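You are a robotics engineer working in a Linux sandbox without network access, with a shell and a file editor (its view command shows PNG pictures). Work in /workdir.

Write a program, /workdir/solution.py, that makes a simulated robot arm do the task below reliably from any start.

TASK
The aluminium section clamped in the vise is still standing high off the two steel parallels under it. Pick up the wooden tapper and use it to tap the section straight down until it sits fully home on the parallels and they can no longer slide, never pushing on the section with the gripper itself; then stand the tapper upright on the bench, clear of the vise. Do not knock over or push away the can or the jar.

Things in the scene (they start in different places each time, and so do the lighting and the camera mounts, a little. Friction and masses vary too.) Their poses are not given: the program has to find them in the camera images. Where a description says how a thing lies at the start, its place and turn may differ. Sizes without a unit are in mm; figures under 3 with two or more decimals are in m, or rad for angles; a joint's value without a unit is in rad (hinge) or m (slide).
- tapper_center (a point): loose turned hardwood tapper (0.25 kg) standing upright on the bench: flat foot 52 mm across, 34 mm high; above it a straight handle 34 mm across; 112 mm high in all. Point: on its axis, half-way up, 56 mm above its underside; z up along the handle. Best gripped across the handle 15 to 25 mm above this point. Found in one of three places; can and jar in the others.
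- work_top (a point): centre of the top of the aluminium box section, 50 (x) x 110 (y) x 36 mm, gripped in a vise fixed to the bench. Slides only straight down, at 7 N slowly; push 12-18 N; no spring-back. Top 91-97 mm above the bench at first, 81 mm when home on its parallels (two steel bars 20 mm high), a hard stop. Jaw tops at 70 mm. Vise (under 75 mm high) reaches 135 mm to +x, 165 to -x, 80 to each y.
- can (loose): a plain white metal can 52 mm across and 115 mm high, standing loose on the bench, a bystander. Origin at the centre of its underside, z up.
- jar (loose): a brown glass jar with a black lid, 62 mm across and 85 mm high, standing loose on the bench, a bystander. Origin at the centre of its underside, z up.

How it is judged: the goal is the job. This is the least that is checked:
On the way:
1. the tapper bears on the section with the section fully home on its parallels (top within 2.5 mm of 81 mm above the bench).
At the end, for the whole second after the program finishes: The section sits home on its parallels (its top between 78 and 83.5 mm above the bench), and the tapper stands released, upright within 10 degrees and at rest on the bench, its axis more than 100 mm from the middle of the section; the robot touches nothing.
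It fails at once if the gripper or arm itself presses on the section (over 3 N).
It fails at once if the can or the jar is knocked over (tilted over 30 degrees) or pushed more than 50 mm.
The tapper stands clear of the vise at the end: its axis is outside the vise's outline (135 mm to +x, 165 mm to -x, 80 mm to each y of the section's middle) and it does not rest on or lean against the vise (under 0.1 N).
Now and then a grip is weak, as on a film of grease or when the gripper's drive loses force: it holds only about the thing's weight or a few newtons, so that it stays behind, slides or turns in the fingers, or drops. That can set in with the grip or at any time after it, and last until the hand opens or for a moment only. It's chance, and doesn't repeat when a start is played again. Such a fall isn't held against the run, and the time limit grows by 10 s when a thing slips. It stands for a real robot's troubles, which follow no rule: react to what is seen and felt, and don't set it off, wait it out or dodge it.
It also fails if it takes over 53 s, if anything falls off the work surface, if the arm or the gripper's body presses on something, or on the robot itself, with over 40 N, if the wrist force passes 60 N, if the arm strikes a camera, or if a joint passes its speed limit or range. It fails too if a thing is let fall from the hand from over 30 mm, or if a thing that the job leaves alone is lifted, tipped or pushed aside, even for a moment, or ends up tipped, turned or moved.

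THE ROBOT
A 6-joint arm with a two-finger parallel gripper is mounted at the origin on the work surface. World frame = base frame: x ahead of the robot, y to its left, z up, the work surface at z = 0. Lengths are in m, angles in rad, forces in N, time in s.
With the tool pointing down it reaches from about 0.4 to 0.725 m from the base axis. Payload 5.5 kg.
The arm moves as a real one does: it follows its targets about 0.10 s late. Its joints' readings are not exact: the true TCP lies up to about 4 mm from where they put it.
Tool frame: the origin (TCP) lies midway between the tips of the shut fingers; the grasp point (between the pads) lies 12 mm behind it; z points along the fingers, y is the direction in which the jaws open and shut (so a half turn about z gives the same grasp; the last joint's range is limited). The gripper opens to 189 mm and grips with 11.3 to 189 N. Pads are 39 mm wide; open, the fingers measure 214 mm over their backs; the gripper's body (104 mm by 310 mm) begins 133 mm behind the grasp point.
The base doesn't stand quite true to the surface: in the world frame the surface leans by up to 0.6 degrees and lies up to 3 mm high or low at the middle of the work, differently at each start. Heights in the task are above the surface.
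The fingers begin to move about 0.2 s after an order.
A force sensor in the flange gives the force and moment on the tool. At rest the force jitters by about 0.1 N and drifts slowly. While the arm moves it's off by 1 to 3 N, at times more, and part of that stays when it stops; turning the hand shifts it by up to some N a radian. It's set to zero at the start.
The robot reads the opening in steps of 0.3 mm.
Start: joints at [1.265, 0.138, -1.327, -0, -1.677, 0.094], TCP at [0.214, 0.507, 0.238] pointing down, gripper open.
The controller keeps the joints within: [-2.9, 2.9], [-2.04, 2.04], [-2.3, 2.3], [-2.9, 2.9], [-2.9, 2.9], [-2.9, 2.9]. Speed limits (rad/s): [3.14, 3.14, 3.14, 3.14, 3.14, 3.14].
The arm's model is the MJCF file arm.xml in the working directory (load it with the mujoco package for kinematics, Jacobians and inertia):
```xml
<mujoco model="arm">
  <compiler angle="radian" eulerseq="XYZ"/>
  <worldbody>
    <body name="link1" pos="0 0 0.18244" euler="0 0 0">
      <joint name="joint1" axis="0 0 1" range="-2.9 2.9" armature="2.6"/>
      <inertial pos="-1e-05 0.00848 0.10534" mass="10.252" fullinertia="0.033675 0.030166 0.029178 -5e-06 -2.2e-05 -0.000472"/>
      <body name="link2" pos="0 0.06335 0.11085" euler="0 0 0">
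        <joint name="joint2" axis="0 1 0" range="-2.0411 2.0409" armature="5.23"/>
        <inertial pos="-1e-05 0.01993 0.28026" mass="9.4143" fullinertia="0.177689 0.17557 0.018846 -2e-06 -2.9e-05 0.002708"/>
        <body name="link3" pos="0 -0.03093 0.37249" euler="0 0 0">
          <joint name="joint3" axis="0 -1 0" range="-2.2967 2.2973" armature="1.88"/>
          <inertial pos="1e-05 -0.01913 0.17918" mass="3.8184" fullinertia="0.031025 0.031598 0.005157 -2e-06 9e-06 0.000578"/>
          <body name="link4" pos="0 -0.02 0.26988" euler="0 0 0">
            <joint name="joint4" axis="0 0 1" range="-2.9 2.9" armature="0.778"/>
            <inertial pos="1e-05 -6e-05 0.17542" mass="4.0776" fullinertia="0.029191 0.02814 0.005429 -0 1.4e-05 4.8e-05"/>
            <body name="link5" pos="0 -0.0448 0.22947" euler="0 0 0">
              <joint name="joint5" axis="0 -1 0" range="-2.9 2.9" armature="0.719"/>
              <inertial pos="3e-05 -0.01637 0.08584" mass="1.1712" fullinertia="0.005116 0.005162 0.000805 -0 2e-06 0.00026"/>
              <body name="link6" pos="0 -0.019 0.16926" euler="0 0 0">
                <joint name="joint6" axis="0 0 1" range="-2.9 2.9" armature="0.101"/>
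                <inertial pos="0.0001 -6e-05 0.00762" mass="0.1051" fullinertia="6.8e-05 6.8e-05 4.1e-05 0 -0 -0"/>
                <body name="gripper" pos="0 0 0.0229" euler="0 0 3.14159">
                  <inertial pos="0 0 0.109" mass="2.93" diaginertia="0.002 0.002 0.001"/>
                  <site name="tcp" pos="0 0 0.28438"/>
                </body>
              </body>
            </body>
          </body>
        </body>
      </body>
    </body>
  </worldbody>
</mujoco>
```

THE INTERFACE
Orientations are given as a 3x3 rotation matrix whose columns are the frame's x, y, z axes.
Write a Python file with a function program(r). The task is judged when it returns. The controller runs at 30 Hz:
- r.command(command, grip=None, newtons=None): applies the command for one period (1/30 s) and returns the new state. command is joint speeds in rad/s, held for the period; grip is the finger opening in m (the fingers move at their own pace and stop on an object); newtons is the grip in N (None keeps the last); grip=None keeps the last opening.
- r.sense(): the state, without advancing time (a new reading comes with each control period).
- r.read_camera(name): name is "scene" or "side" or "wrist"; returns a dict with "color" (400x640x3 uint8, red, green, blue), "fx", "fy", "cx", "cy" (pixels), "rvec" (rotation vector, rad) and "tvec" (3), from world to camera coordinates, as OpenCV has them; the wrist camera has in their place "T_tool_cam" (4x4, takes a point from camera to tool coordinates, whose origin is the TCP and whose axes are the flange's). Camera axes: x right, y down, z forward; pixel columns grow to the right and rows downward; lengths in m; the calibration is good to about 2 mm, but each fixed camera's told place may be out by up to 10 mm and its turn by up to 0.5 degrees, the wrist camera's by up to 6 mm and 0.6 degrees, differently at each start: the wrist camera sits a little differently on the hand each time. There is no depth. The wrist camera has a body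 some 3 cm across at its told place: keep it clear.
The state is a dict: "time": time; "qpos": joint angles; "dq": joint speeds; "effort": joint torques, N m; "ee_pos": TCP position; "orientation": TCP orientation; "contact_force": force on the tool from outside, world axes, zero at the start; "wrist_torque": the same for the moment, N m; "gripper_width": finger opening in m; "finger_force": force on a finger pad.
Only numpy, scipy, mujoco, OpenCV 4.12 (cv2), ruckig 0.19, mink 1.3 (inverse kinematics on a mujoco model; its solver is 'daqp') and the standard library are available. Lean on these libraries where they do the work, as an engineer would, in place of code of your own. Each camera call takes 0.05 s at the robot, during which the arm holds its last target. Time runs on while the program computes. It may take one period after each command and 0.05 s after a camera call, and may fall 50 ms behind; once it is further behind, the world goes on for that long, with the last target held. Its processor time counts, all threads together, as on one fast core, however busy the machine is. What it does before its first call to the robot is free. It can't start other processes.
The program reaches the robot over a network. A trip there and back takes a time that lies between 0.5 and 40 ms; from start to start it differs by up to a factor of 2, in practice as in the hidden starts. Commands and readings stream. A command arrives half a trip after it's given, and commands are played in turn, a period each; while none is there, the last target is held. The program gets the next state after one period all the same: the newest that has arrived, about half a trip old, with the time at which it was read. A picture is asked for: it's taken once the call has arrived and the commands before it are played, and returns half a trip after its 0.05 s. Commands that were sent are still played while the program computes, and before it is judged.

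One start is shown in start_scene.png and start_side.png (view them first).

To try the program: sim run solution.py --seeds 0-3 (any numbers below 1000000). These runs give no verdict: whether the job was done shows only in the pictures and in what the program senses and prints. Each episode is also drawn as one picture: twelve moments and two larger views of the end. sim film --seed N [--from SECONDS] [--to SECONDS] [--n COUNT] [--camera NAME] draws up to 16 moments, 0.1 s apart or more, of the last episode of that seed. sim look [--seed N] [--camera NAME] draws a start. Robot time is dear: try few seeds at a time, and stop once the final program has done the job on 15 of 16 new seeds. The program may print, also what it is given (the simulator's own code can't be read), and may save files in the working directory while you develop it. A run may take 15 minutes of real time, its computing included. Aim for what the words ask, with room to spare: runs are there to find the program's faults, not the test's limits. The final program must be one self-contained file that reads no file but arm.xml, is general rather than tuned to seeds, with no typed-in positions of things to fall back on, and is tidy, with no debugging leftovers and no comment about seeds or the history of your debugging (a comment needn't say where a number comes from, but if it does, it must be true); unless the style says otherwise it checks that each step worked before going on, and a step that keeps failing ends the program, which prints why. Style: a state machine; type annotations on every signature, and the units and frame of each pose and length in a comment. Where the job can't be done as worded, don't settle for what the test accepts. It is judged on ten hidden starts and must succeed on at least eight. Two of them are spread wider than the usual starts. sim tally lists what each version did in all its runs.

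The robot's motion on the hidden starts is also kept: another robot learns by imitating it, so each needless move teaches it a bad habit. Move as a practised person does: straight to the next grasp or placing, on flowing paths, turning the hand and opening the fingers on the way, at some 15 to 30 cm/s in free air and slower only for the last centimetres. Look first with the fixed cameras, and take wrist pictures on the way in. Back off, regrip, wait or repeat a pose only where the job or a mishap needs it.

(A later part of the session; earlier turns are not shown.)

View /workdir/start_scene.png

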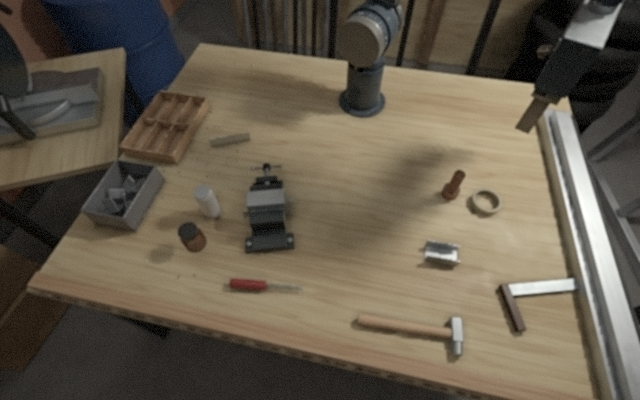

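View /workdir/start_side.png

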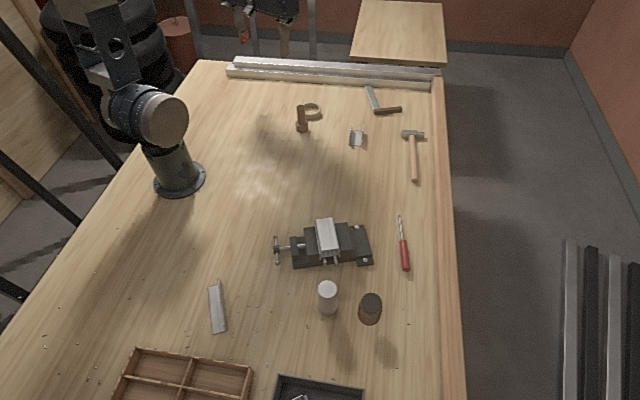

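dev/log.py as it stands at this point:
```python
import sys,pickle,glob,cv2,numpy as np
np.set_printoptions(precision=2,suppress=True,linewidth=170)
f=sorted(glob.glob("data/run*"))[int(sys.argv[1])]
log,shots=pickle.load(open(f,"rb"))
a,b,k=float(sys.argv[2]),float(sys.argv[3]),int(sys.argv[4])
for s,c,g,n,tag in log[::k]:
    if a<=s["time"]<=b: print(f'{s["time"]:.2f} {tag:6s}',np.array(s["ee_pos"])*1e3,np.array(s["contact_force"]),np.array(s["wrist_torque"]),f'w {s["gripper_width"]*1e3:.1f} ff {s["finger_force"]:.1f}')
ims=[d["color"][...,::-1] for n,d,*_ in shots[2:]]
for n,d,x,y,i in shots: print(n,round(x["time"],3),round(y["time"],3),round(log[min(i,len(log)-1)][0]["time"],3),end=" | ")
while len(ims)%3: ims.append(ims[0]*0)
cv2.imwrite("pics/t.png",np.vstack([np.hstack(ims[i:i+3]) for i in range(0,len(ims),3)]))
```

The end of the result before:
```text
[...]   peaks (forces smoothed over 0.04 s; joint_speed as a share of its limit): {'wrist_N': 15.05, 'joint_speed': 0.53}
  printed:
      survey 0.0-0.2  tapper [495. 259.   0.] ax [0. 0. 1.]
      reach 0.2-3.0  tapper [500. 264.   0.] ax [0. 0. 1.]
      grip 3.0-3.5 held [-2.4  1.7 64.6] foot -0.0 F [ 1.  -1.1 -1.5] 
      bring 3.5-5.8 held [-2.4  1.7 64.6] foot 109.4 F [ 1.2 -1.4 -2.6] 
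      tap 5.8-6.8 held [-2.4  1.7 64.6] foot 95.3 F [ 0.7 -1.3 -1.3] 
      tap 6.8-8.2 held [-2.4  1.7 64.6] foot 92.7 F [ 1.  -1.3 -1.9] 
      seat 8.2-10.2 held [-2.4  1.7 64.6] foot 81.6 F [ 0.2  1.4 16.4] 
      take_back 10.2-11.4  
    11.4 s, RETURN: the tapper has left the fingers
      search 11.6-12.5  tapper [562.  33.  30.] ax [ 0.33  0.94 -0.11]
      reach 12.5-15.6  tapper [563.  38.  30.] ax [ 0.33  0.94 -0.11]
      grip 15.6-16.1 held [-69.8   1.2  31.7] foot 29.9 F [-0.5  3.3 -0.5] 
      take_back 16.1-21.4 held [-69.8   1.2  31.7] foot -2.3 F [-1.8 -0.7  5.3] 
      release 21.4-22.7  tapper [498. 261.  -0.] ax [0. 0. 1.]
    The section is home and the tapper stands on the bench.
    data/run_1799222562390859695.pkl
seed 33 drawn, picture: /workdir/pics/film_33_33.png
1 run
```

```bash
cd /workdir; python3 dev/log.py -3 6.8 9.4 2 | head -42; sed -n '/^# -* the job/,$p' solution.py; awk 'length>120{print FILENAME": "FNR}' solution.py
```

```text
6.83 bring  [525.74  -3.57 192.4 ] [1.69 1.25 1.47] [ 0.01 -0.19 -0.  ] w 33.1 ff 59.7
6.89 bring  [526.83  -1.96 186.58] [ 0.3   1.86 -2.53] [ 0.01 -0.07 -0.01] w 33.1 ff 59.7
6.96 bring  [526.45  -0.67 179.56] [-0.36  2.73 -4.24] [0.03 0.01 0.  ] w 33.1 ff 59.7
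7.03 bring  [525.83   0.17 173.95] [ 1.27  1.7  -4.88] [ 0.03  0.04 -0.01] w 33.1 ff 59.7
7.09 tap    [525.36   0.55 170.5 ] [ 0.06  0.94 -3.57] [0.01 0.05 0.02] w 33.1 ff 59.7
7.16 tap    [525.16   0.68 168.31] [ 0.72  0.47 -3.13] [-0.02  0.03  0.  ] w 33.1 ff 59.7
7.22 tap    [525.03   0.73 166.48] [-0.24  1.35 -2.54] [-0.02  0.02  0.02] w 33.1 ff 59.7
7.29 tap    [524.96   0.76 164.73] [-0.13  1.24 -2.39] [-0.02  0.01  0.  ] w 33.1 ff 59.7
7.36 tap    [524.89   0.76 163.02] [-0.03  1.25 -2.5 ] [-0.    0.01  0.02] w 33.1 ff 59.7
7.42 tap    [524.82   0.76 161.31] [ 0.21  1.5  -2.08] [ 0.01 -0.   -0.  ] w 33.1 ff 59.7
7.49 tap    [524.78   0.77 159.64] [-0.16  1.9  -1.95] [-0.01  0.01 -0.  ] w 33.1 ff 59.7
7.56 tap    [524.75   0.76 157.98] [-0.1   0.97 -1.58] [0.   0.01 0.01] w 33.1 ff 59.7
7.62 tap    [524.76   0.77 156.4 ] [0.17 1.96 3.69] [ 0.12  0.11 -0.01] w 33.1 ff 59.7
7.69 tap    [524.83   0.79 155.08] [-1.09  1.99  2.67] [0.01 0.29 0.01] w 33.1 ff 59.7
7.76 tap    [524.81   0.79 154.13] [-0.74  1.65  2.  ] [ 0.05  0.22 -0.01] w 33.1 ff 59.7
7.83 tap    [524.79   0.79 153.62] [-0.82  1.88  2.06] [0.06 0.18 0.  ] w 33.1 ff 59.7
7.89 tap    [524.79   0.79 153.43] [-0.33  1.8   1.72] [0.09 0.16 0.01] w 33.1 ff 59.7
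7.96 tap    [524.78   0.79 153.4 ] [-0.33  2.09  1.77] [0.08 0.15 0.01] w 33.1 ff 59.7
8.03 tap    [524.79   0.79 153.41] [-0.55  2.26  1.68] [0.07 0.15 0.01] w 33.1 ff 59.7
8.09 tap    [523.83   0.69 153.42] [ 2.    1.33 -1.84] [-0.1  -0.32  0.01] w 33.1 ff 59.7
8.16 tap    [521.93   0.5  154.71] [-0.91  0.5  -2.85] [-0.03  0.17 -0.01] w 33.1 ff 59.7
8.22 tap    [522.1    0.52 156.64] [-0.24  0.24 -1.75] [-0.02  0.01 -0.  ] w 33.1 ff 59.7
8.29 tap    [522.78   0.58 157.66] [ 1.49  1.4  -1.69] [ 0.01 -0.16  0.  ] w 33.1 ff 59.7
8.36 tap    [522.8    0.58 157.68] [ 0.53  1.68 -2.47] [-0.01 -0.02 -0.  ] w 33.1 ff 59.7
8.43 tap    [522.93   0.6  157.67] [-1.04  1.8  -2.79] [-0.02  0.17  0.01] w 33.1 ff 59.7
8.49 tap    [524.57   0.76 157.68] [-0.23  1.19 -2.58] [-0.03  0.01  0.01] w 33.1 ff 59.7
8.56 tap    [526.55   0.96 157.67] [ 1.14  1.43 -1.4 ] [ 0.02 -0.09 -0.01] w 33.1 ff 59.7
8.62 tap    [527.17   1.04 156.46] [ 0.22  1.2  -2.56] [-0.   -0.05 -0.  ] w 33.1 ff 59.7
8.69 tap    [526.74   0.98 154.43] [-0.15  1.05 -2.85] [-0.05  0.04  0.  ] w 33.1 ff 59.7
8.76 seat   [526.46   0.95 152.52] [1.22 3.15 3.26] [ 0.23 -0.24  0.01] w 33.1 ff 59.7
8.82 seat   [526.27   0.94 151.27] [1.92 1.99 3.01] [ 0.03 -0.36  0.01] w 33.1 ff 59.7
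8.89 seat   [525.86   0.89 150.48] [0.71 1.25 2.39] [-0.03 -0.33  0.02] w 33.1 ff 59.7
8.96 seat   [525.55   0.85 149.92] [0.92 1.31 2.66] [-0.02 -0.34  0.03] w 33.1 ff 59.7
9.03 seat   [525.33   0.84 149.45] [0.92 1.04 2.96] [-0.02 -0.3   0.01] w 33.1 ff 59.7
9.09 seat   [525.16   0.82 148.85] [1.05 1.66 2.15] [-0.03 -0.33  0.02] w 33.1 ff 59.7
9.16 seat   [524.99   0.81 148.32] [0.64 1.9  2.34] [-0.04 -0.34  0.03] w 33.1 ff 59.7
9.22 seat   [524.84   0.8  147.85] [0.2  2.64 0.79] [ 0.23 -0.01 -0.01] w 34.2 ff 0.4
9.29 seat   [524.47   0.75 147.28] [-0.05  1.98  0.37] [0.02 0.02 0.02] w 36.0 ff 0.0
9.36 seat   [524.45   0.75 146.91] [-0.08  1.52  0.07] [0.   0.02 0.02] w 36.5 ff 0.0
scene 0.0 0.058 0.633 | side 0.058 0.117 0.633 | wrist 0.117 0.183 0.633 | wrist 3.733 3.8 3.833 | wrist 5.0 5.067 5.1 | wrist 6.5 6.558 6.592 | wrist 12.058 12.125 12.158 | wrist 13.875 13.942 13.975 | wrist 18.575 18.642 18.675 | wrist 22.3 22.358 22.3 | # ---------------------------------------------------------------- the job

GRIP_FORCE = 60.0  # N
OPENING = 0.076  # m between the pads on the way to and from the handle
HELD_WIDTHS = (0.028, 0.040)  # m: openings at which the handle is between the pads
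GRIP_HEIGHT = 0.076  # m above the tapper's underside
PAD_SETBACK = 0.012  # m from the TCP back to the grasp point
HAND_POINTS = hand_points(OPENING)
BASE_RADIUS, CLUTTER_HEIGHT = 0.20, 0.035  # m: around the arm's base and above the bench, kept free of the wrist
STAND_OFF = 0.105  # m back along the fingers from a grasp, where the way in begins and the way out ends
BUMP_FORCE = 20.0  # N: on a free move, this means that something is in the way
TOUCH_FORCE = 3.0  # N
CREEP_SPEED = 0.007  # m/s when feeling for a hard surface
LANDING_GAP = 0.004  # m above a surface at which feeling for it begins
HEIGHT_DOUBT = 0.007  # m: how well a surface's height is known relative to the tapper's foot
TAP_SPEED = 0.024  # m/s
TAP_DEPTH, TAP_LIFT = 0.0043, 0.008  # m
BRISK_TAPS = 2  # together shorter than the section's least travel (10 mm), so neither meets the hard stop
SEAT_FORCE, HOME_FORCE = 15.0, 12.0  # N: aimed for on the last tap, and the least that proves the hard stop
SEAT_GAIN = 0.0004  # m/s of descent per N still lacking
UPRIGHT = math.radians(12)  # a tapper seen to lean less than this stands on its foot
MOST_MISHAPS = 4  # in any one state


class State(Enum):
    SURVEY = auto()
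    REACH = auto()
    GRIP = auto()
    BRING = auto()
    TAP = auto()
    SEAT = auto()
    RETURN = auto()
    RELEASE = auto()
    REGRIP = auto()
    SEARCH = auto()
    DONE = auto()


class Mishap(Exception):
    """A step did not work; the job goes on from the state `remedy`."""

    def __init__(self, reason: str, remedy: State) -> None:
        super().__init__(reason)
        self.remedy = remedy


def room(tool: Pose, obstacles: list[Obstacle]) -> float:
    """Room (m) around the open hand at this TCP pose: to the obstacles, the arm's base and low clutter."""
    points = tool.apply(HAND_POINTS)
    to_base = np.linalg.norm(points[:, :2], axis=1).min() - BASE_RADIUS
    to_clutter = tool.apply(np.vstack(WRIST_SOLIDS))[:, 2].min() - CLUTTER_HEIGHT
    return float(min(to_base, to_clutter, *(obstacle.distance(points) for obstacle in obstacles)))


def lying_at(centre: Array, azimuth: float) -> Pose:
    """The tapper lying on the bench with its middle over `centre` (m) and its handle at this bearing (rad)."""
    rot = pointing(azimuth, LYING_SLOPE)
    height = FOOT_RADIUS + (TAPPER.middle - FOOT_HEIGHT) * math.sin(LYING_SLOPE)  # m
    return Pose(centre * LEVEL + UP * height - rot[:, 2] * TAPPER.middle, rot)


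def grasp_from_above(foot: Array, azimuth: float) -> Pose:
    """TCP pose on a tapper that stands on `foot` (m), with the tool's x axis at this bearing (rad)."""
    return Pose(foot + UP * (GRIP_HEIGHT - PAD_SETBACK), hand_down(azimuth))


def slanted_grasp(tapper: Pose, slant: float, flip: float) -> Pose:
    """TCP pose on a fallen tapper, leaning `slant` (rad) toward the handle's end and turned by `flip` (0 or pi)."""
    rot = pointing(bearing(-tapper.axis), slant - math.pi / 2) @ turn(UP, flip)
    handle = tapper.apply(UP * GRIP_HEIGHT)
    grasp = Pose(handle + rot[:, 2] * PAD_SETBACK, rot)
    lowest = grasp.apply(np.vstack(finger_solids(OPENING)))[:, 2].min()  # m
    too_deep = max(handle[2] - HANDLE_RADIUS + 0.002 - lowest, 0.0)  # m: the tips stay above what the handle lies on
    return grasp.shifted(-grasp.axis * too_deep / math.cos(slant))


def placing_pose(held: Pose, spot: Pose, rot: Array) -> Pose:
    """TCP pose, turned least from `rot`, that puts a tapper `held` (tool frame) at `spot`."""
    rot = Rotation.align_vectors([spot.axis], [rot @ held.axis])[0].as_matrix() @ rot
    return Pose(spot.pos - rot @ held.pos, rot)


class Job:
    """The state machine: each state is a method that checks its own result and names the next state."""

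    vise: Pose  # on the bench under the middle of the section, x away from the screw
    bystanders: list[Obstacle]
    tapper: Pose  # the middle of its underside, z up the handle, as last seen outside the hand
    rest: Array  # m: the point on the bench where the tapper is to be stood
    spot: Pose  # the tapper's pose where it is next put down on the bench
    spot_rot: Array  # the tool's orientation for that, after a fall

    def __init__(self, robot: Robot) -> None:
        self.robot, self.path = robot, robot.path
        self.held: Pose | None = None  # the tapper in the tool frame, while it is in the hand
        self.first_views: dict[str, View] = {}  # the fixed cameras' views, until the wrist camera has checked them
        self.mishaps: Counter[State] = Counter()
        self.taps = 0
        self.seated = False

    def run(self) -> None:
        steps: dict[State, Callable[[], State]] = {
            State.SURVEY: self.survey, State.REACH: self.reach, State.GRIP: self.grip, State.BRING: self.bring,
            State.TAP: self.tap, State.SEAT: self.seat, State.RETURN: self.take_back, State.RELEASE: self.release,
            State.REGRIP: self.regrip, State.SEARCH: self.search}
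        state = State.SURVEY
        while state is not State.DONE:
            try:
                state = steps[state]()
            except Mishap as mishap:
                print(f"{self.robot.state['time']:.1f} s, {state.name}: {mishap}")
                self.robot.brake()
                self.mishaps[state] += 1
                if self.mishaps[state] >= MOST_MISHAPS:
                    print(f"Giving up: {state.name} keeps failing.")
                    return
                state = mishap.remedy
        print("The section is home and the tapper stands on the bench.")

    # States on the way when all goes well

    def survey(self) -> State:
        """Find everything with the fixed cameras."""
        self.first_views = {name: self.robot.fixed_view(name) for name in FIXED_CAMERAS}
        self.robot.calibrate_wrist()
        views = list(self.first_views.values())
        vise = find_vise(views[::-1] if self.mishaps[State.SURVEY] % 2 else views)
        if vise.score < GOOD_MATCH:
            raise Mishap("cannot see the vise", State.SURVEY)
        self.vise = vise.pose
        tapper = find_standing(views, TAPPER, 0.06, [self.section])
        if tapper.score < GOOD_MATCH:
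            raise Mishap("cannot see the tapper", State.SURVEY)
        self.tapper, self.bystanders = tapper.pose, []
        for name, shape, level, radius, height in (("jar", JAR, 0.06, JAR_RADIUS, JAR_HEIGHT),
                                                   ("can", CAN, 0.45, CAN_RADIUS, CAN_HEIGHT)):
            found = find_standing(views, shape, level, [self.section, self.standing_tapper, *self.bystanders])
            if found.score < 0.7 * GOOD_MATCH:
                raise Mishap(f"cannot see the {name}", State.SURVEY)
            self.bystanders.append(Obstacle(found.pose, np.zeros(2), radius, height))
        return State.REACH

    def reach(self) -> State:
        """Bring the open fingers around the handle, correcting the aim by a wrist picture on the way in."""
        grasp = self.plan_pickup() if self.fallen else self.upright_grasp(self.tapper.pos)
        self.robot.opening = OPENING
        arrival = self.plan_way_in(self.path, grasp)
        self.follow(arrival.time_before_end(0.004))
        view = self.robot.wrist_view()[0]
        seen = match_turned([view], TAPPER, self.tapper, range(-16, 17, 4) if self.fallen else [0], 0.025)
        if seen.score < GOOD_MATCH:
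            raise Mishap("the tapper is not where it was expected", State.SEARCH)
        self.path.add(seen.pose @ self.tapper.inverse() @ grasp, CLOSING_SPEED)
        self.tapper = seen.pose
        if self.first_views:
            self.align_fixed_cameras()
            self.rest = self.choose_rest()
        self.follow(self.path.end - 0.1)
        return State.GRIP

    def grip(self) -> State:
        """Close on the handle and see how it sits in the fingers."""
        robot = self.robot
        robot.opening = 0.0
        widths = deque([math.inf], maxlen=3)  # m
        for _ in range(round(1.5 / PERIOD)):
            robot.step()
            widths.append(robot.width)
            if robot.width < OPENING - 0.01 and np.ptp(widths) < 0.0007:
                break
        if not HELD_WIDTHS[0] < robot.width < HELD_WIDTHS[1]:
            raise Mishap("the fingers did not close on the handle", State.SEARCH)
        view, tool = robot.wrist_view()
        seen = view.match(TAPPER, self.tapper, 0.008) if self.fallen else match_handle_end(view, self.tapper)
        self.held = tool.inverse() @ (seen.pose if seen.score > GOOD_MATCH else self.tapper)
        if self.seated or self.fallen:
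            return State.RETURN
        in_place = norm(self.tapper.pos - self.on_section.pos) < 0.025 and self.section.gap(self.tapper.pos) == 0
        return State.SEAT if in_place else State.BRING

    def bring(self) -> State:
        """Carry the tapper over the section, checking both with a wrist picture on the way in."""
        rot = turn(UP, bearing(self.vise.pos) - bearing(self.tapper.pos)) @ self.path.goal.rot
        self.carry(self.on_section, rot)
        view, tool = self.robot.wrist_view()
        slipped = self.check_hold(view, tool)
        view.hide(TAPPER.solids, tool @ self.held)
        seen = view.match(SECTION, self.vise, 0.020)
        if seen.score > GOOD_MATCH:
            self.vise = seen.pose
        if slipped:
            self.set_down(self.on_section, SECTION_HOME)
            raise Mishap("the tapper slipped in the fingers", State.REGRIP)
        if self.taps:
            self.set_down(self.on_section, SECTION_HOME)
            return State.SEAT
        self.lower(self.on_section, TAP_SPEED)
        return State.TAP

    def tap(self) -> State:
        """One brisk tap, which drives the section a few millimetres while it cannot yet be home."""
        touch = self.feel_down(TAP_SPEED, SECTION_HOME + HEIGHT_DOUBT / 2)
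        self.taps += 1
        if touch is None:
            return State.SEAT
        goal = self.path.goal
        self.path.add(goal.shifted(UP * min(touch - TAP_DEPTH - goal.pos[2], 0.0)), TAP_SPEED)
        self.follow(self.path.end + 0.05, 2 * SEAT_FORCE)
        bottom = self.path.goal
        self.follow(self.path.add(bottom.shifted(UP * TAP_LIFT), CLOSING_SPEED).end, 2 * SEAT_FORCE)
        if self.taps < BRISK_TAPS:
            return State.TAP
        while self.path.goal.pos[2] > bottom.pos[2] + 0.001 and self.robot.force[2] < 2 * TOUCH_FORCE:
            self.hold_step(0.7 * TAP_SPEED)
        return State.SEAT

    def seat(self) -> State:
        """The last tap: carry on down, force-limited, until the section stops dead on the parallels."""
        self.taps = max(self.taps, 1)
        heights: deque[float] = deque(maxlen=8)  # m: the foot's, while it bears hard
        for _ in range(round(8.0 / PERIOD)):
            push = self.robot.force[2]
            self.hold_step(SEAT_GAIN * np.clip(SEAT_FORCE - push, -8.0, 12.0))
            if self.foot_height < SECTION_HOME - 1.5 * HEIGHT_DOUBT:
                raise Mishap("the fingers are sliding down the handle", State.REGRIP)
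            if push > HOME_FORCE:
< truncated lines 266-301 >
...With the tapper standing on the section, open and take the handle afresh at the right height."""
        self.check_hold(*self.robot.wrist_view())
        self.let_go()
        height = np.clip(self.tapper.pos[2], SECTION_HOME, SECTION_HIGHEST)  # m
        self.tapper = standing_at(self.tapper.pos * LEVEL + UP * height)
        grasp = grasp_from_above(self.tapper.pos, bearing(self.path.goal.rot[:, 0]))
        self.follow(self.path.add(grasp, CLOSING_SPEED).end)
        return State.GRIP

    def search(self) -> State:
        """Open the hand, lift it out of the way and find the tapper again."""
        robot = self.robot
        self.held, robot.opening = None, 1.5 * OPENING
        robot.wait(0.5)
        tool = self.path.goal
        height = 0.20 + 0.06 * self.mishaps[State.SEARCH]  # m: higher whenever the hand may have hidden it
        self.path.add(tool.shifted(UP * max(height - tool.pos[2], 0.0)))
        robot.wait(self.path.end - self.path.clock + 0.2)
        wrist = robot.wrist_view()[0]
        found = wrist.match(TAPPER, self.tapper, 0.010)
        if self.fallen or found.score < 1.7 * GOOD_MATCH:  # it has not simply stayed behind
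            views = [*(robot.fixed_view(name) for name in FIXED_CAMERAS), wrist]
            found = find_dropped([view.without(JAR.solids, self.bystanders[0].pose) for view in views], self.vise)
        if found.score < GOOD_MATCH:
            raise Mishap("cannot see the tapper", State.SEARCH)
        self.tapper = self.settled(found.pose)
        robot.tare()
        return State.DONE if self.finished else State.REACH

    # What is known of the scene

    @property
    def section(self) -> Obstacle:
        return Obstacle(self.vise, SECTION_HALF, 0.0, SECTION_HOME if self.seated else SECTION_HIGHEST)

    @property
    def vise_outline(self) -> Obstacle:
        return Obstacle(self.vise @ standing_at(VISE_MIDDLE), VISE_HALF, 0.0, VISE_TOP)

    @property
    def vise_parts(self) -> list[Obstacle]:
        return [Obstacle(self.vise @ standing_at(solid.mean(0) * LEVEL), np.ptp(solid, axis=0)[:2] / 2, 0.0,
                         solid[:, 2].max()) for solid in VISE.solids]

    @property
    def on_section(self) -> Pose:
        """The tapper's pose on the middle of the section, with that as high as it can be."""
        return standing_at(self.vise.pos + UP * SECTION_HIGHEST)

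    @property
    def standing_tapper(self) -> Obstacle:
        return Obstacle(standing_at(self.tapper.pos), np.zeros(2), FOOT_RADIUS, self.tapper.pos[2] + TAPPER_HEIGHT)

    @property
    def obstacles(self) -> list[Obstacle]:
        return [self.section, self.vise_outline, *self.bystanders]

    @property
    def foot_height(self) -> float:
        """Height (m) of the held tapper's underside."""
        return float((self.robot.tool @ self.held).pos[2])

    @property
    def fallen(self) -> bool:
        return lean(self.tapper) > UPRIGHT

    @property
    def finished(self) -> bool:
        return bool(self.seated and not self.fallen and self.tapper.pos[2] < 0.01
                    and self.clear_of_vise(self.tapper.pos, 0.012))

    def clear_of_vise(self, point: Array, margin: float) -> bool:
        """Whether a tapper standing at `point` (m) is clear of the vise, with `margin` (m) to spare."""
        return bool(self.vise_outline.gap(point) > FOOT_RADIUS / 2 + margin
                    and norm((point - self.vise.pos)[:2]) > 0.100 + margin)

    def align_fixed_cameras(self) -> None:
        """Shift the fixed cameras, and what they saw, so that they agree with the wrist camera on the tapper."""
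        for name, view in self.first_views.items():
            seen = view.match(TAPPER, self.tapper, 0.03)
            if seen.score > GOOD_MATCH:
                self.robot.camera_error[name] = self.tapper.pos - seen.pose.pos
        shift = np.mean(list(self.robot.camera_error.values()), axis=0)  # m
        self.vise = self.vise.shifted(shift)
        self.bystanders = [Obstacle(b.pose.shifted(shift), b.half, b.radius, b.height) for b in self.bystanders]
        self.first_views = {}

    def choose_rest(self) -> Array:
        """The tapper's own place (m), known to be free, or the nearest to it that is well clear of the vise."""
        for distance, angle in product(np.arange(0.0, 0.10, 0.01), np.radians(range(0, 360, 30))):
            point = self.tapper.pos * LEVEL + turn(UP, angle)[:, 0] * distance
            if self.clear_of_vise(point, 0.018) and all(b.gap(point) > FOOT_RADIUS + 0.015 for b in self.bystanders):
                return point
        return self.tapper.pos * LEVEL

    def settled(self, seen: Pose) -> Pose:
        """The resting pose, upright or lying on the bench, that a measured pose of the tapper is close to, if any."""
        centre = TAPPER.centre(seen)
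        if lean(seen) < 2 * UPRIGHT:
            underside = centre[2] - TAPPER.middle  # m
            if underside < 0.015:
                return standing_at(centre * LEVEL)
            if underside > JAW_TOP and self.section.gap(centre) < 0.005:
                return standing_at(centre * LEVEL + UP * np.clip(underside, SECTION_HOME, self.section.height))
        elif abs(seen.axis[2]) < 0.45:
            handle = seen.apply(UP * GRIP_HEIGHT)
            off_vise = all(part.gap(handle) > HANDLE_RADIUS for part in self.vise_parts)
            if handle[2] < HANDLE_RADIUS + (0.028 if off_vise else 0.012):
                return lying_at(centre, bearing(seen.axis))
        return seen

    # Planning

    def upright_grasp(self, foot: Array) -> Pose:
        """The pose on a tapper standing on `foot` (m) that turns the wrist least while leaving the fingers room."""
        fingers, tool = np.vstack(finger_solids(OPENING)), self.path.goal
        wanted = [(self.vise_outline, 0.010), *((other, 0.028) for other in (self.section, *self.bystanders))]  # m
        twist = bearing(tool.rot[:, 0]) - bearing(tool.pos)  # rad, from the arm's own direction
        twists = [math.remainder(twist + math.radians(d), 2 * math.pi) for d in sorted(range(-90, 91, 15), key=abs)]
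        grasps = [grasp_from_above(foot, bearing(foot) + twist) for twist in twists if abs(twist) < 2.6]
        return max(grasps, key=lambda g: min(0.0, *(o.distance(g.apply(fingers)) - room for o, room in wanted)))

    def plan_way_in(self, path: Path, grasp: Pose) -> Stroke:
        """Add the way to a grasp, the last of it along the fingers; returns the stroke that leads up to that."""
        obstacles = [*self.obstacles, self.standing_tapper]
        arrival = path.hop(grasp.shifted(-grasp.axis * STAND_OFF), obstacles, 0.0, 0.0)
        path.add(grasp, CLOSING_SPEED, arrival.time_before_end(0.035))
        return arrival

    def plan_carry(self, path: Path, held: Pose, spot: Pose, rot: Array) -> Stroke:
        """Add the way that brings a tapper `held` (tool frame) to just above `spot`, with the hand near `rot`."""
        # Rising until the pads would be off the handle leaves a weakly gripped tapper standing, not dragged over.
        rise = TAPPER_HEIGHT - GRIP_HEIGHT + PAD_SETBACK + 0.006 if lean(path.goal @ held) < UPRIGHT else 0.15  # m
        return path.hop(placing_pose(held, spot.shifted(UP * HEADROOM), rot), self.obstacles, norm(held.pos), rise)

    def plan_pickup(self) -> Pose:
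        """A grasp on the fallen tapper, with the `spot` to put it in: standing if possible, else lying better."""
        kinematics = self.robot.kinematics
        half_way = lean(self.tapper) / 2  # rad: the slant that is the same at picking up and at standing
        for slants, placings in ((half_way * np.array([0.9, 0.7, 0.5]), self.ways_to_stand),
                                 (np.array([0.0, -0.3]), self.ways_to_lay)):
            grasps = [slanted_grasp(self.tapper, slant, flip) for slant, flip in product(slants, (0.0, math.pi))]
            grasps.sort(key=lambda g: (-min(room(g, self.vise_parts + self.bystanders), 0.010),
                                       norm(spin_between(self.path.goal.rot, g.rot)) > 1.8))
            for grasp in (g for g in grasps if room(g, [self.section, *self.bystanders]) > 0.003):
                way_in = copy.deepcopy(self.path)
                self.plan_way_in(way_in, grasp)
                joints = kinematics.trace(way_in, self.robot.joints)
                if joints is None:
                    continue
                for spot, placed in (p for p in placings(grasp) if room(p[1], self.obstacles) > 0.015):
                    way_out = Path(grasp)
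                    self.plan_carry(way_out, grasp.inverse() @ self.tapper, spot, placed.rot)
                    way_out.add(placed, CLOSING_SPEED, way_out.end)
                    way_out.add(placed.shifted(-placed.axis * STAND_OFF), start=way_out.end)
                    if kinematics.trace(way_out, joints) is not None:
                        self.spot, self.spot_rot = spot, placed.rot
                        return grasp
        raise Mishap("there is no safe way to pick up the fallen tapper", State.SEARCH)

    def ways_to_stand(self, grasp: Pose) -> Iterator[tuple[Pose, Pose]]:
        """Poses of the tapper and the TCP for standing it in its place after this grasp, least turning first."""
        spot = standing_at(self.rest)
        righted = placing_pose(grasp.inverse() @ self.tapper, spot, grasp.rot)
        for degrees in sorted(range(-180, 180, 30), key=abs):
            yield spot, righted.turned(turn(UP, math.radians(degrees)), self.rest)

    def ways_to_lay(self, grasp: Pose) -> Iterator[tuple[Pose, Pose]]:
        """The same for laying it on the bench with the handle turned to where a slanting hand can reach it."""
        body = np.vstack(TAPPER.solids)
        centres = [TAPPER.centre(self.tapper), self.rest]  # m
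        centres += [centre + 0.06 * turn(UP, k * math.pi / 3)[:, 0] for centre in centres for k in range(6)]
        for centre, degrees in product(centres, sorted(range(-180, 180, 30), key=abs)):
            spot = lying_at(centre, bearing(self.tapper.axis) + math.radians(degrees))
            wrist = norm((centre + 0.36 * spot.axis)[:2])  # m from the base axis, at the slanting grasp
            if (0.42 < wrist < 0.68 and all(o.distance(spot.apply(body)) > 0.025 for o in self.obstacles)
                    and room(slanted_grasp(spot, 0.45 * lean(spot), math.pi), self.obstacles) > 0.012):
                yield spot, placing_pose(grasp.inverse() @ self.tapper, spot,
                                         turn(UP, math.radians(degrees)) @ grasp.rot)

    # Guarded moves

    def hold_step(self, sink: float = 0.0) -> None:
        """One period of motion, sinking by a further `sink` (m/s), that checks the tapper is not lost."""
        self.robot.step(sink)
        if self.held is not None and self.robot.width < HELD_WIDTHS[0]:
            self.held = None
            raise Mishap("the tapper has left the fingers", State.SEARCH)

    def follow(self, until: float, limit: float = BUMP_FORCE, sink: float = 0.0) -> None:
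        """Follow the path to the time `until` (s), unless the hand meets more than `limit` (N)."""
        while self.path.clock < until:
            self.hold_step(sink)
            if norm(self.robot.force) > limit:
                self.path.stop()
                self.path.add(self.robot.tool.shifted(unit(self.robot.force) * 0.003))
                self.robot.wait(0.4)
                raise Mishap("the hand met something", State.SEARCH if self.held is None else State.RETURN)

    def carry(self, spot: Pose, rot: Array) -> None:
        """Carry the tapper until it is about to arrive above `spot`, with the hand at `rot`."""
        arrival = self.plan_carry(self.path, self.held, spot, rot)
        self.follow(self.path.clock + 0.4, 2 * SEAT_FORCE)
        self.follow(arrival.time_before_end(0.008))
        self.robot.tare()

    def lower(self, spot: Pose, speed: float) -> None:
        """Lower the tapper to just above `spot`, arriving at `speed` (m/s)."""
        gap = LANDING_GAP + (HEIGHT_DOUBT if self.mishaps else 0.0)  # m
        goal = placing_pose(self.held, spot.shifted(UP * gap), self.path.goal.rot)
        trial = copy.deepcopy(self.path)
        trial.add(goal, CLOSING_SPEED)
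        self.path.add(goal.shifted(UP * speed * (trial.end - trial.clock)), CLOSING_SPEED)
        self.follow(self.path.end, sink=speed)

    def feel_down(self, speed: float, lowest: float) -> float | None:
        """Sink at `speed` (m/s) until the foot touches: the TCP's height (m) then, or None at the height `lowest`."""
        while (self.path.goal @ self.held).pos[2] > lowest:
            height = self.robot.tool.pos[2]
            self.hold_step(speed)
            if self.robot.force[2] > TOUCH_FORCE:
                return height
        return None

    def set_down(self, spot: Pose, lowest: float) -> None:
        """Put the held tapper down at `spot`, or below it as far as the height `lowest` (m)."""
        self.lower(spot, CREEP_SPEED)
        # A weak grip gives way without force enough to be felt, so the search also ends safely below the surface.
        self.feel_down(CREEP_SPEED, lowest - 1.5 * HEIGHT_DOUBT)

    def let_go(self) -> None:
        robot = self.robot
        self.tapper, self.held, robot.opening = robot.tool @ self.held, None, OPENING
        for _ in range(round(1.5 / PERIOD)):
            robot.step()
            if robot.width > 2 * FOOT_RADIUS:
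                return
        raise Mishap("the fingers did not open", State.SEARCH)

    def check_hold(self, view: View, tool: Pose) -> bool:
        """Update `held` from a wrist picture taken at the TCP pose `tool`; True if the tapper has slipped."""
        expected = tool @ self.held
        seen = match_handle_end(view, expected)
        if seen.score > 1.4 * GOOD_MATCH and norm(seen.pose.pos - expected.pos) < 0.002:
            return False

        def moved(change: Array) -> Pose:  # change: slide up its own axis (m) and turn about the jaws' axis (rad)
            slid = expected.shifted(expected.axis * change[0])
            return slid.turned(turn(tool.rot[:, 1], change[1]), tool.pos - tool.axis * PAD_SETBACK)

        def score(change: Array) -> float:
            return view.match(TAPPER, moved(change), 0.0).score

        self.robot.brake()
        tries = [np.array(change) for change in product(np.arange(-0.040, 0.031, 0.010), (-0.3, 0.0, 0.3))]
        change = maximise(score, max(tries, key=score), np.array([0.005, 0.1]))
        if abs(change[1]) < 0.15:  # rad: too small a turn to tell from the picture
            change = max((np.array([change[0] + slide, 0.0]) for slide in np.arange(-0.008, 0.009, 0.001)), key=score)
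        if score(change) < GOOD_MATCH:
            return False
        self.held = tool.inverse() @ moved(change)
        return bool(abs(change[0]) > 0.006 or change[1] != 0.0)


def program(r: Any) -> None:
    cv2.setNumThreads(1)
    Job(Robot(r, Kinematics())).run()
```

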